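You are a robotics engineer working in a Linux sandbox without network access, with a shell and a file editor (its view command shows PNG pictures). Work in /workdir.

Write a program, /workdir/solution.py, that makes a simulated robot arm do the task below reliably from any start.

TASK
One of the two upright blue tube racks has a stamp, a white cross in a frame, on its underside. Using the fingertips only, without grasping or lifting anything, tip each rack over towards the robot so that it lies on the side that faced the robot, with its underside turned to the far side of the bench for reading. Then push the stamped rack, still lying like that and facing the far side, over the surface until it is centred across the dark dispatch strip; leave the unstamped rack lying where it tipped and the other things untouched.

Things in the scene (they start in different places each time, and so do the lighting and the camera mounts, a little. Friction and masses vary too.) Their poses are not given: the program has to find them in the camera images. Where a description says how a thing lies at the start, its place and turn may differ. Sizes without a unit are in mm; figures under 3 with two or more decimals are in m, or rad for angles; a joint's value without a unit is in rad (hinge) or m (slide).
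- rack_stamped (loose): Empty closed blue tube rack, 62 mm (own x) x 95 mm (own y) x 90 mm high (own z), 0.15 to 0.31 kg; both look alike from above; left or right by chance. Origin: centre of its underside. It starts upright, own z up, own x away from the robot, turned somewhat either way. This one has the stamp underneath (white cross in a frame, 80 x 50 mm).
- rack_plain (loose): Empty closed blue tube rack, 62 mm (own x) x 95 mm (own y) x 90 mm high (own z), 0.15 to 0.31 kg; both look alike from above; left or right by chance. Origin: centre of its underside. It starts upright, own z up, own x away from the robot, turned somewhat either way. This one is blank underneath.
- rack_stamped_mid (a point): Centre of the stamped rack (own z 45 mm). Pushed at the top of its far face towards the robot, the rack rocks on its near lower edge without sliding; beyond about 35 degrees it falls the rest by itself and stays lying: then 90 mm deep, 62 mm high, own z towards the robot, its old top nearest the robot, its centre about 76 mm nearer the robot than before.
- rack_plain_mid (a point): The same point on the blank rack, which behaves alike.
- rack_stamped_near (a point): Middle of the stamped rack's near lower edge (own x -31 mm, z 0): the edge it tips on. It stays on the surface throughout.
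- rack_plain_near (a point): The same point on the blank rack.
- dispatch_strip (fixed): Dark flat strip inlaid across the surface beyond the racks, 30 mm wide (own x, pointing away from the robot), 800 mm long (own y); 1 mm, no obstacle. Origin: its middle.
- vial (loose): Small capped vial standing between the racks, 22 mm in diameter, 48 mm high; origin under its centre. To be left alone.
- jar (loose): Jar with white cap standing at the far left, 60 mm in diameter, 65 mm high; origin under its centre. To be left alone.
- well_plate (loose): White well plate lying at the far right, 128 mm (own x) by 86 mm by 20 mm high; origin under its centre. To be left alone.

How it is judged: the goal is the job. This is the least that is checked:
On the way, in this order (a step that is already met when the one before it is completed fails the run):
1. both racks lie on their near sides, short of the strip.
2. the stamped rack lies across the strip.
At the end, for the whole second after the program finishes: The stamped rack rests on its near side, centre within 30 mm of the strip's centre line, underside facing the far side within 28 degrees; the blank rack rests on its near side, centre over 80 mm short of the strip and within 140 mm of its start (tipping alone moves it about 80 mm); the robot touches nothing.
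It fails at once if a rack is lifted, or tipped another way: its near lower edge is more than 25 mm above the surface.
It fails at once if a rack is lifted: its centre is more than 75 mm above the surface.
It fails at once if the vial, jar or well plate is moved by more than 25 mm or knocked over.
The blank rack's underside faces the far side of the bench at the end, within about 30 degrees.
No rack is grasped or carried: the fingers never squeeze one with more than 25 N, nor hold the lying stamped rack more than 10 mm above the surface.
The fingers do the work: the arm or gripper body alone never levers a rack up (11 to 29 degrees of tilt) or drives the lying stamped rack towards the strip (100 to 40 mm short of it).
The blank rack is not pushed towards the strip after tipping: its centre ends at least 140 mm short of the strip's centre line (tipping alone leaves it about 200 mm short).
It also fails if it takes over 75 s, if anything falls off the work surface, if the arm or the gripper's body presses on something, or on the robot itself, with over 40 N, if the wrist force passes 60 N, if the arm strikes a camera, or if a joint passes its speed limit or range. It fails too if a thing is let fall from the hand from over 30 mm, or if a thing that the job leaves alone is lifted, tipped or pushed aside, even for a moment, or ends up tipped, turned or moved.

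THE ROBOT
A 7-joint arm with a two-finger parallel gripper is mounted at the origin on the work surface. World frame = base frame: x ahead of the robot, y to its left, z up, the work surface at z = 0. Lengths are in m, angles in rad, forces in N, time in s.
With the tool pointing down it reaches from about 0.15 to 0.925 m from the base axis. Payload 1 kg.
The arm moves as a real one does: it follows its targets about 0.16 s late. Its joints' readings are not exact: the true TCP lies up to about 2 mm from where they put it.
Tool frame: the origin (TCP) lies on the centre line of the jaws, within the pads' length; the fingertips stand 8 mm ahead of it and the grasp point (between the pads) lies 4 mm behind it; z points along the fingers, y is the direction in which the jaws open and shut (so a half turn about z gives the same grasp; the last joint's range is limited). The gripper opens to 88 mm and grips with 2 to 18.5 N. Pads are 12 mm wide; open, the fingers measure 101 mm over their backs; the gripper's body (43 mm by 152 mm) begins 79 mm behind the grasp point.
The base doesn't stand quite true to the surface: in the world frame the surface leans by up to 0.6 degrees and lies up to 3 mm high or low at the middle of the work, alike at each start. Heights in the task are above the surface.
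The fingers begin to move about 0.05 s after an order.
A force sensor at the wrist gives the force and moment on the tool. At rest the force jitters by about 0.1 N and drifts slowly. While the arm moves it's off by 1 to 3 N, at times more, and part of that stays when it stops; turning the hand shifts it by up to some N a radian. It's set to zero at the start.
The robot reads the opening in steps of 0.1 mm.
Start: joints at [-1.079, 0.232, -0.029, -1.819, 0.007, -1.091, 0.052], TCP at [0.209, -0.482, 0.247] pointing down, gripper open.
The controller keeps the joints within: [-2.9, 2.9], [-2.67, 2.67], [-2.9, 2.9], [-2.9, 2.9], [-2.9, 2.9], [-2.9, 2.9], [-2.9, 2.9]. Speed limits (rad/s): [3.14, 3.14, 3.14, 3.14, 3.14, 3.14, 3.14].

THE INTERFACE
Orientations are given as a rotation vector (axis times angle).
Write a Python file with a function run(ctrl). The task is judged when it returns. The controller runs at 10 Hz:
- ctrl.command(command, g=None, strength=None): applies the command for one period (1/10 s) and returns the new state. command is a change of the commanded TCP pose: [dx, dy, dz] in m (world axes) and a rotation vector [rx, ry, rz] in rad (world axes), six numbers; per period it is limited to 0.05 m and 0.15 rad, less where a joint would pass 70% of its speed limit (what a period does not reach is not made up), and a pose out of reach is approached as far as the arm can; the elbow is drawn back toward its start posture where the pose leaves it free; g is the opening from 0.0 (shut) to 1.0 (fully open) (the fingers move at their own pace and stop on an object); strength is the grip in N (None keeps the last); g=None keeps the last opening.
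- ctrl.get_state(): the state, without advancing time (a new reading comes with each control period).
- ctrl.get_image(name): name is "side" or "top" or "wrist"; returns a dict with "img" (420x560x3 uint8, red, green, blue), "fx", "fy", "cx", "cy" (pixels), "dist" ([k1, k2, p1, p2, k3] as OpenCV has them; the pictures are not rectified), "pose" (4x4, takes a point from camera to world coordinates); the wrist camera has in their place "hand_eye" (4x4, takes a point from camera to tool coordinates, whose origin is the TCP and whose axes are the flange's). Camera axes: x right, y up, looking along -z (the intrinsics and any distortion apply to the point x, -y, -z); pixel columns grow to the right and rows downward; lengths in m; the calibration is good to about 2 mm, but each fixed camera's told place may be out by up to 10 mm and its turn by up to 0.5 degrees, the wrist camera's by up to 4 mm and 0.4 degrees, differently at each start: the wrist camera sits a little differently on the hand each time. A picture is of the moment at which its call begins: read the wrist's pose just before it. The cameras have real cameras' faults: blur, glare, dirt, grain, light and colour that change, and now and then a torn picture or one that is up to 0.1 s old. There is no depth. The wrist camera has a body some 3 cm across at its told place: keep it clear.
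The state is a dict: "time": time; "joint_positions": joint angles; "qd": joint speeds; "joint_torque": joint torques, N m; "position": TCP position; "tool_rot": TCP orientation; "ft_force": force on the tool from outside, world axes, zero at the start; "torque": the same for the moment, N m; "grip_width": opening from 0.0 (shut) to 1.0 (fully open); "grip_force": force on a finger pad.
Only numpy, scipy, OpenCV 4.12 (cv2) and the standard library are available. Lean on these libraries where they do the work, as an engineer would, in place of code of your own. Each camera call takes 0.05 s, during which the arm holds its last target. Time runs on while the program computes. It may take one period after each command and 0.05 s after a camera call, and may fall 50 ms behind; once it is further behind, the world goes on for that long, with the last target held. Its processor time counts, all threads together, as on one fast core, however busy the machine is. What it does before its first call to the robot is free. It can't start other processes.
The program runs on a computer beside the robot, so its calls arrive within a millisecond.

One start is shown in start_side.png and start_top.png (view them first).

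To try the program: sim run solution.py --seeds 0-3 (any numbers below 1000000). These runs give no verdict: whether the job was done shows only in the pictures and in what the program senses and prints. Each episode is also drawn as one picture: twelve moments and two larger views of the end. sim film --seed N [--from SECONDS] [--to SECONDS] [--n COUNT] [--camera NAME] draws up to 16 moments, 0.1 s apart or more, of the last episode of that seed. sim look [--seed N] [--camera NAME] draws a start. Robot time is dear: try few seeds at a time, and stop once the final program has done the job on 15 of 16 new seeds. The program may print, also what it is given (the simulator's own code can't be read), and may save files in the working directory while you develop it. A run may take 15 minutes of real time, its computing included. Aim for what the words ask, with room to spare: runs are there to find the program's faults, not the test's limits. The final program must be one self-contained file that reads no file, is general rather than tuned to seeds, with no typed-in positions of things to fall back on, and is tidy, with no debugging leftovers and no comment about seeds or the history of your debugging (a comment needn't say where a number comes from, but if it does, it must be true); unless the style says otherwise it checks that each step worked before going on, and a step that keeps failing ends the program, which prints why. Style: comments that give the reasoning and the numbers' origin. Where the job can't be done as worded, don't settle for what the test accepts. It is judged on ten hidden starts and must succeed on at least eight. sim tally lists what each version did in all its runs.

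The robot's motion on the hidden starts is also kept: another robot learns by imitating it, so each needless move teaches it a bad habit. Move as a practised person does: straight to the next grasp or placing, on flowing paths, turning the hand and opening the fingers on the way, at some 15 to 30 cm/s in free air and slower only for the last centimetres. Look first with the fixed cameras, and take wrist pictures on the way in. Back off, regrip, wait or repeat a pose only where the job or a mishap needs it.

View /workdir/start_side.png

View /workdir/start_top.png

```bash
cd /workdir; ls -la; sim --help; sim run --help; sim look --help; nproc
```

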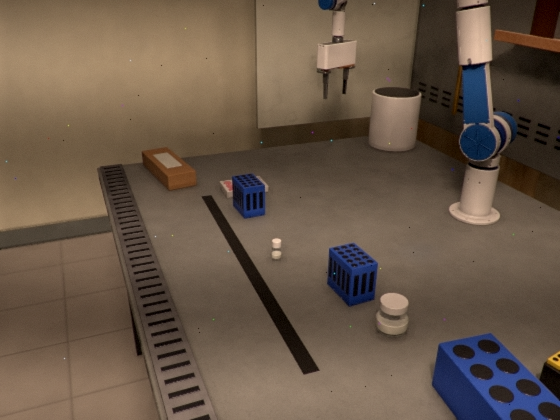

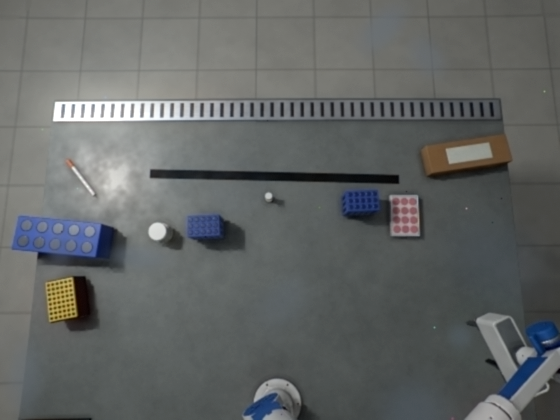

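```text
total 564
drwxr-xr-x  3 agent agent   4096 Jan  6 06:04 .
drwxr-xr-x 23 root  root    4096 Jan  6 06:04 ..
drwxr-xr-x  2 agent agent   4096 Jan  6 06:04 pics
-rw-r--r--  1 agent agent 325225 Jan  1  1970 start_side.png
-rw-r--r--  1 agent agent 237252 Jan  1  1970 start_top.png
usage: sim [-h] {run,look,film,tally} ...

positional arguments:
  {run,look,film,tally}

options:
  -h, --help            show this help message and exit
usage: sim run [-h] [--seeds SEEDS] [--film] program

positional arguments:
  program

options:
  -h, --help     show this help message and exit
  --seeds SEEDS
  --film
usage: sim look [-h] [--seed SEED] [--camera CAMERA]

options:
  -h, --help       show this help message and exit
  --seed SEED
  --camera CAMERA
4
```

```bash
cd /workdir; mkdir -p data; cat > probe.py <<'E'
import numpy as np, cv2, pickle, os, time
def run(ctrl):
    s=ctrl.get_state(); 
    d={n:ctrl.get_image(n) for n in ("top","side","wrist")}
    d['state']=s
    d['top2']=ctrl.get_image('top'); d['side2']=ctrl.get_image('side')
    k=len([f for f in os.listdir('data') if f.startswith('p')])
    pickle.dump(d,open(f'data/p{k}.pkl','wb'))
    np.set_printoptions(precision=4,suppress=True)
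    if k<2:
        print(s)
        for n in ("top","side","wrist"): print(n,{a:b for a,b in d[n].items() if a!='img'})
E
sim run probe.py --seeds 0-1; ls data pics; sim film --help; sim tally
```

```text
seed 0: ran (1.55 s)
  peaks (forces smoothed over 0.04 s; joint_speed as a share of its limit): {'wrist_N': 0.01, 'joint_speed': 0.0}
  printed:
    {'time': 0.0, 'joint_positions': array([-1.0785,  0.2315, -0.0286, -1.8203,  0.0076, -1.091 ,  0.0521]), 'qd': array([-0.0005, -0.0004, -0.0002,  0.0001,  0.0008,  0.0012,  0.0003]), 'joint_torque': array([  0.0364, -13.1434,  -0.3124,   5.8565,  -0.2204,   0.0272,
             0.0207]), 'position': array([ 0.2085, -0.4813,  0.2461]), 'tool_rot': array([-2.6255,  1.7239,  0.0015]), 'ft_force': array([0., 0., 0.]), 'torque': array([-0.0035, -0.0023, -0.0053]), 'grip_force': 0.0, 'grip_width': 1.0005447117566952}
    top {'fx': 384.8016666666667, 'fy': 384.8016666666667, 'cx': 279.5, 'cy': 209.5, 'dist': array([-0.05,  0.06,  0.  ,  0.  ,  0.  ]), 'pose': array([[-0.0101,  0.984 , -0.1777,  0.3626],
           [-0.9999, -0.0098,  0.0026, -0.0114],
           [ 0.0008,  0.1777,  0.9841,  1.1819],
           [ 0.    ,  0.    ,  0.    ,  1.    ]])}
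    side {'fx': 529.4333333333334, 'fy': 529.4333333333334, 'cx': 294.20000000000005, 'cy': 221.98333333333332, 'dist': array([-0.0024,  0.    ,  0.    ,  0.    ,  0.    ]), 'pose': array([[-0.9276, -0.1481,  0.3431,  0.9969],
           [ 0.3726, -0.4369,  0.8187,  1.0157],
           [ 0.0287,  0.8872,  0.4604,  0.6316],
           [ 0.    ,  0.    ,  0.    ,  1.    ]])}
    wrist {'fx': 204.64448105436574, 'fy': 204.26392092257, 'cx': 288.86177924217463, 'cy': 214.47495881383855, 'dist': array([0., 0., 0., 0., 0.]), 'hand_eye': array([[-0.0001,  0.9543,  0.2988,  0.0812],
           [ 1.    ,  0.0004, -0.001 , -0.0119],
           [-0.0011,  0.2988, -0.9543, -0.1396],
           [ 0.    ,  0.    ,  0.    ,  1.    ]])}
seed 1: ran (1.55 s)
  peaks (forces smoothed over 0.04 s; joint_speed as a share of its limit): {'wrist_N': 0.01, 'joint_speed': 0.0}
  printed:
    {'time': 0.0, 'joint_positions': array([-1.0785,  0.2315, -0.0286, -1.8203,  0.0076, -1.091 ,  0.0521]), 'qd': array([-0.0004, -0.0001,  0.0009,  0.0006,  0.0009,  0.0007,  0.0004]), 'joint_torque': array([  0.0394, -13.121 ,  -0.3017,   5.8832,  -0.2004,   0.0358,
             0.0203]), 'position': array([ 0.2085, -0.4813,  0.2461]), 'tool_rot': array([-2.6255,  1.7239,  0.0015]), 'ft_force': array([0., 0., 0.]), 'torque': array([ 0.0052, -0.012 ,  0.0035]), 'grip_force': 0.0, 'grip_width': 1.0005447117566952}
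    top {'fx': 384.8016666666667, 'fy': 384.8016666666667, 'cx': 279.5, 'cy': 209.5, 'dist': array([-0.05,  0.06,  0.  ,  0.  ,  0.  ]), 'pose': array([[-0.0201,  0.9825, -0.1853,  0.3393],
           [-0.9998, -0.0209, -0.0028,  0.0003],
           [-0.0066,  0.1852,  0.9827,  1.2006],
           [ 0.    ,  0.    ,  0.    ,  1.    ]])}
    side {'fx': 529.4333333333334, 'fy': 529.4333333333334, 'cx': 294.20000000000005, 'cy': 221.98333333333332, 'dist': array([-0.0024,  0.    ,  0.    ,  0.    ,  0.    ]), 'pose': array([[-0.9183, -0.1948,  0.3447,  0.9963],
           [ 0.3958, -0.4234,  0.8149,  1.03  ],
           [-0.0128,  0.8847,  0.4659,  0.6476],
           [ 0.    ,  0.    ,  0.    ,  1.    ]])}
    wrist {'fx': 204.64448105436574, 'fy': 204.26392092257, 'cx': 288.86177924217463, 'cy': 214.47495881383855, 'dist': array([0., 0., 0., 0., 0.]), 'hand_eye': array([[-0.0001,  0.9543,  0.2988,  0.0812],
           [ 1.    ,  0.0004, -0.001 , -0.0119],
           [-0.0011,  0.2988, -0.9543, -0.1396],
           [ 0.    ,  0.    ,  0.    ,  1.    ]])}
2 run
data:
p0.pkl
p1.pkl

pics:
usage: sim film [-h] [--seed SEED] [--from START] [--to STOP] [--n N]
                [--camera CAMERA]

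options:
  -h, --help       show this help message and exit
  --seed SEED
  --from START
  --to STOP
  --n N
  --camera CAMERA
version 1, probe.py: 2 runs, on seeds 0-1; peak wrist force 0 N, highest fall 0 mm, largest shift of a thing to be left alone 0 mm
The program as it stands hasn't run.
```

```bash
cd /workdir; sim run probe.py --seeds 2-11 | grep -c ran; cat > mont.py <<'E'
import pickle,cv2,numpy as np
for n in ('top','side'):
    ims=[pickle.load(open(f'data/p{k}.pkl','rb'))[n]['img'][...,::-1] for k in range(12)]
    cv2.imwrite(f'm_{n}.png',np.vstack([np.hstack(ims[i*3:i*3+3]) for i in range(4)]))
cv2.imwrite('w.png',pickle.load(open(f'data/p0.pkl','rb'))['wrist']['img'][...,::-1])
E
python3 mont.py; ls data pics
```

View /workdir/m_top.png

View /workdir/m_side.png

View /workdir/w.png

```text
10
data:
p0.pkl
p1.pkl
p10.pkl
p11.pkl
p2.pkl
p3.pkl
p4.pkl
p5.pkl
p6.pkl
p7.pkl
p8.pkl
p9.pkl

pics:
```

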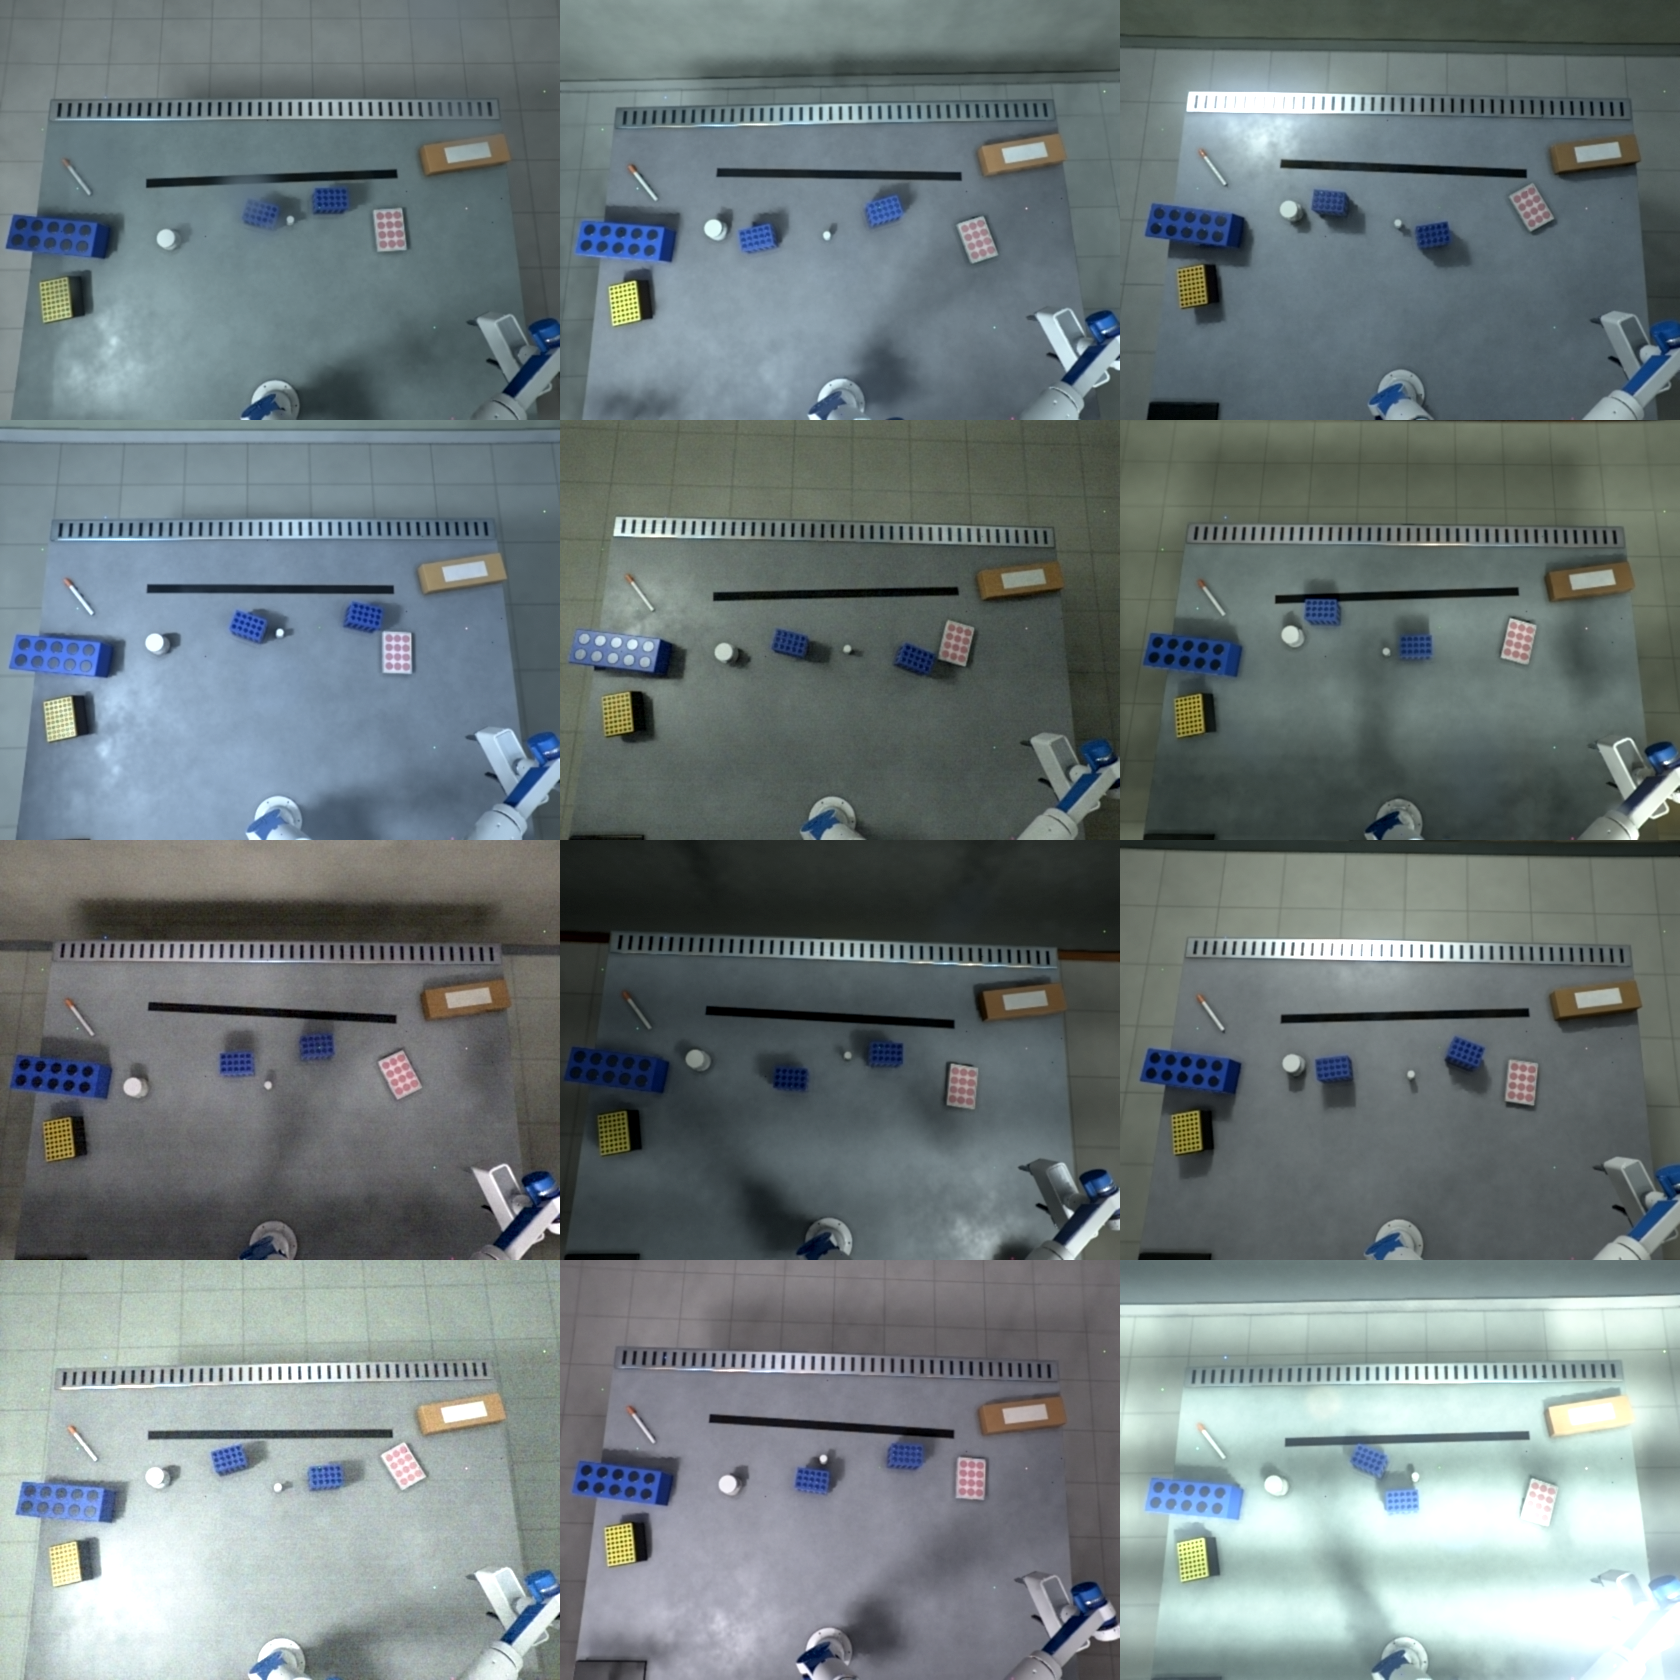

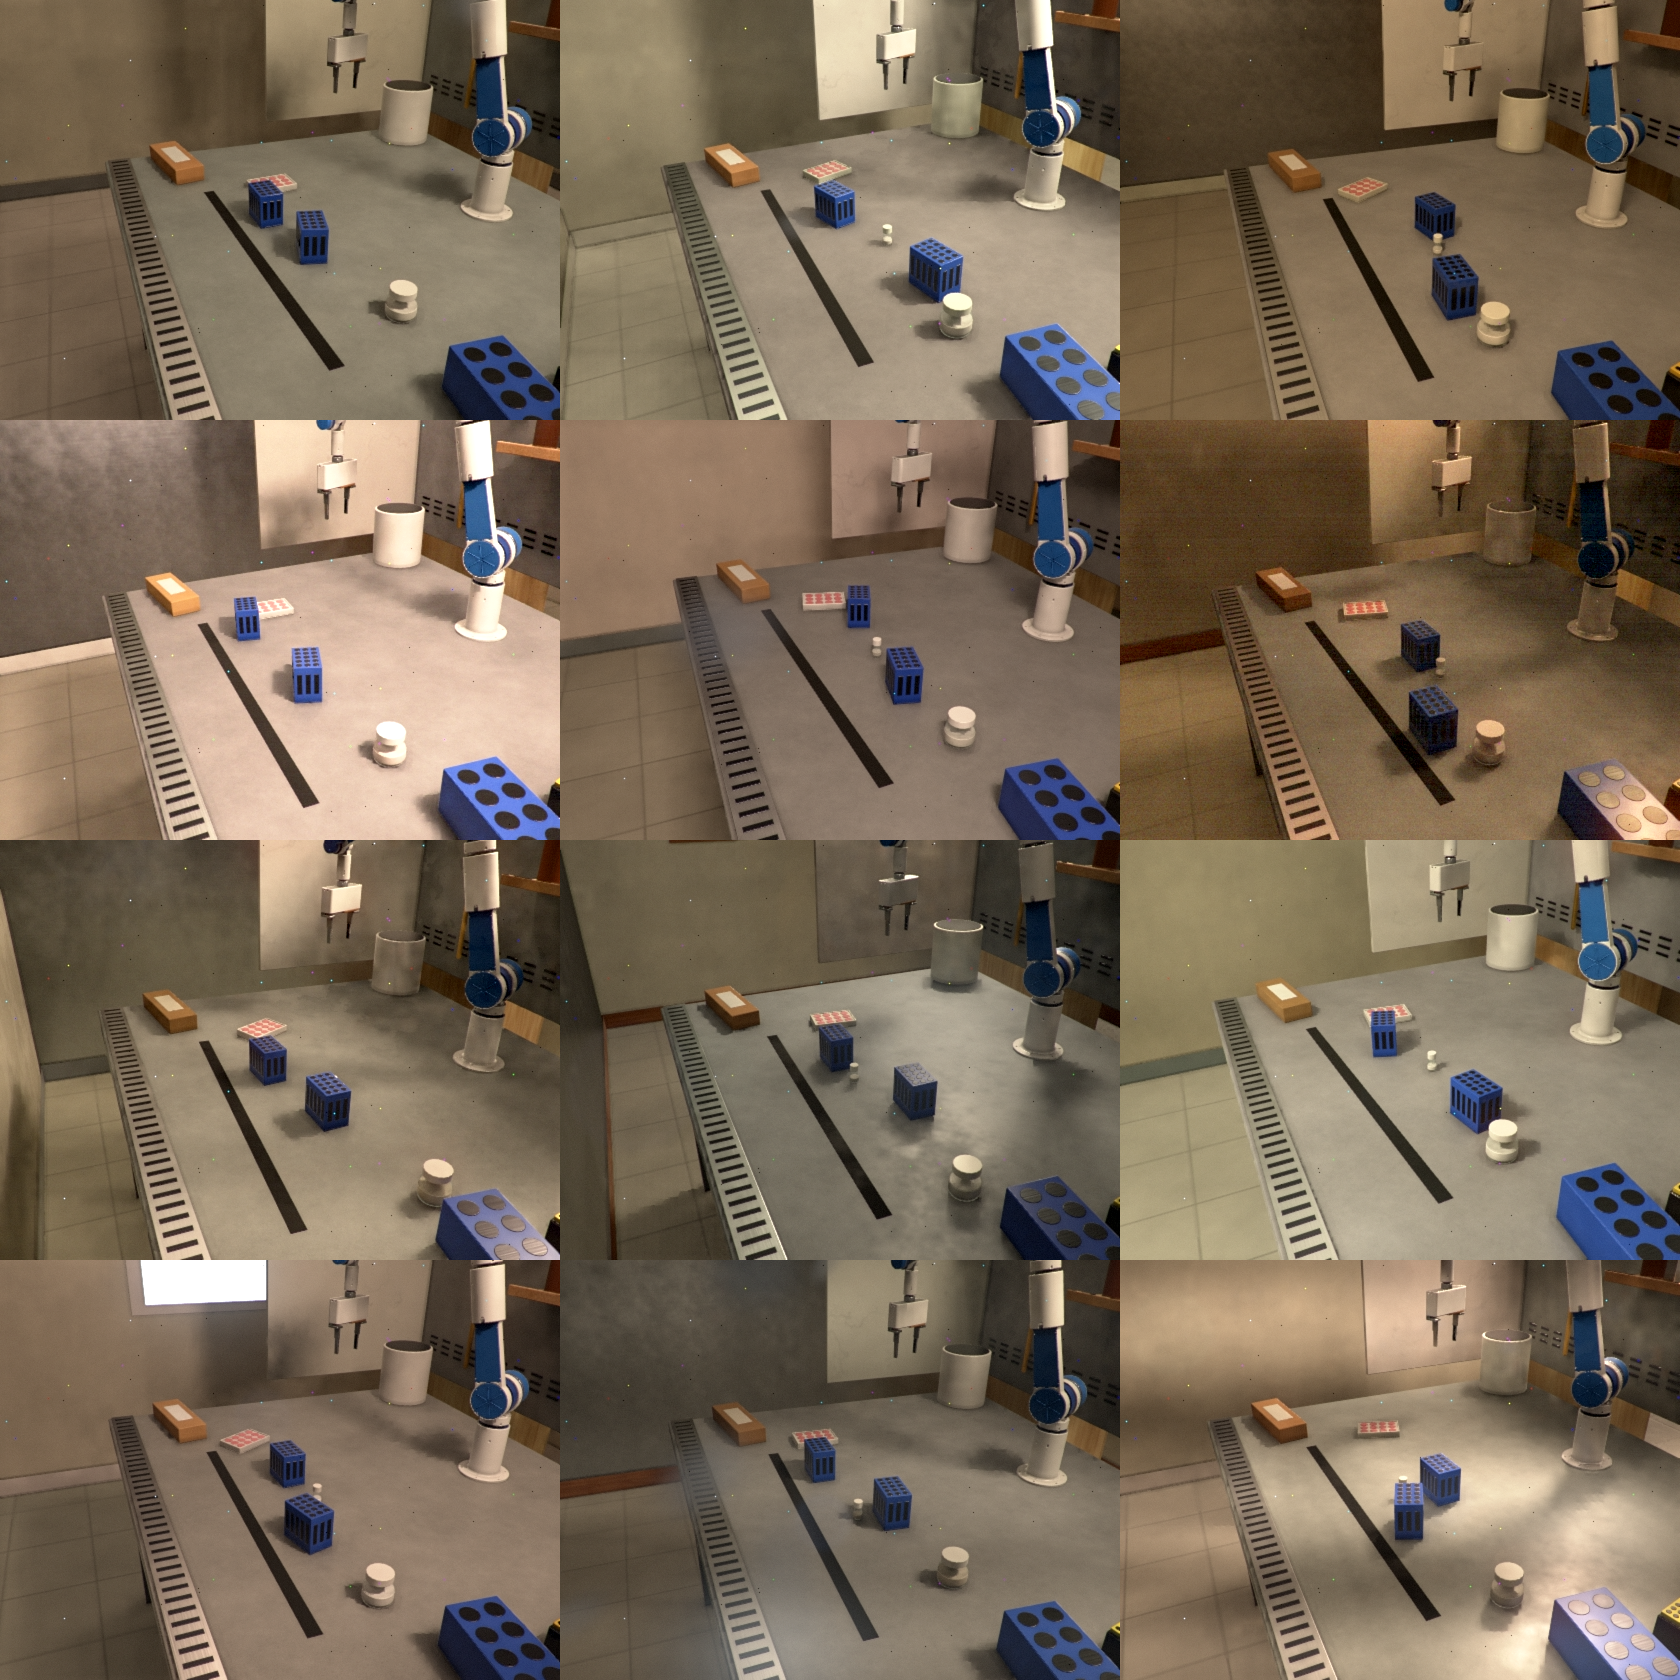

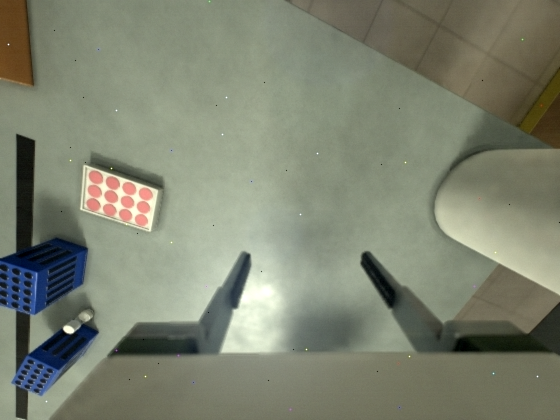

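```bash
cd /workdir; cat > mont2.py <<'E'
import pickle,cv2,numpy as np
ims=[cv2.resize(pickle.load(open(f'data/p{k}.pkl','rb'))['top']['img'][160:260,130:440,::-1],None,fx=3,fy=3,interpolation=cv2.INTER_CUBIC) for k in range(12)]
cv2.imwrite(f'm_top.png',np.vstack([np.hstack(ims[i*2:i*2+2]) for i in range(6)]))
a=pickle.load(open(f'data/p1.pkl','rb'))
cv2.imwrite('w.png',np.hstack([cv2.resize(a['side']['img'][0:120,290:390,::-1],None,fx=6,fy=6,interpolation=cv2.INTER_CUBIC),cv2.resize(a['side']['img'][170:350,240:440,::-1],None,fx=4,fy=4,interpolation=cv2.INTER_CUBIC)]))
E
python3 mont2.py
```

View /workdir/m_top.png

View /workdir/w.png

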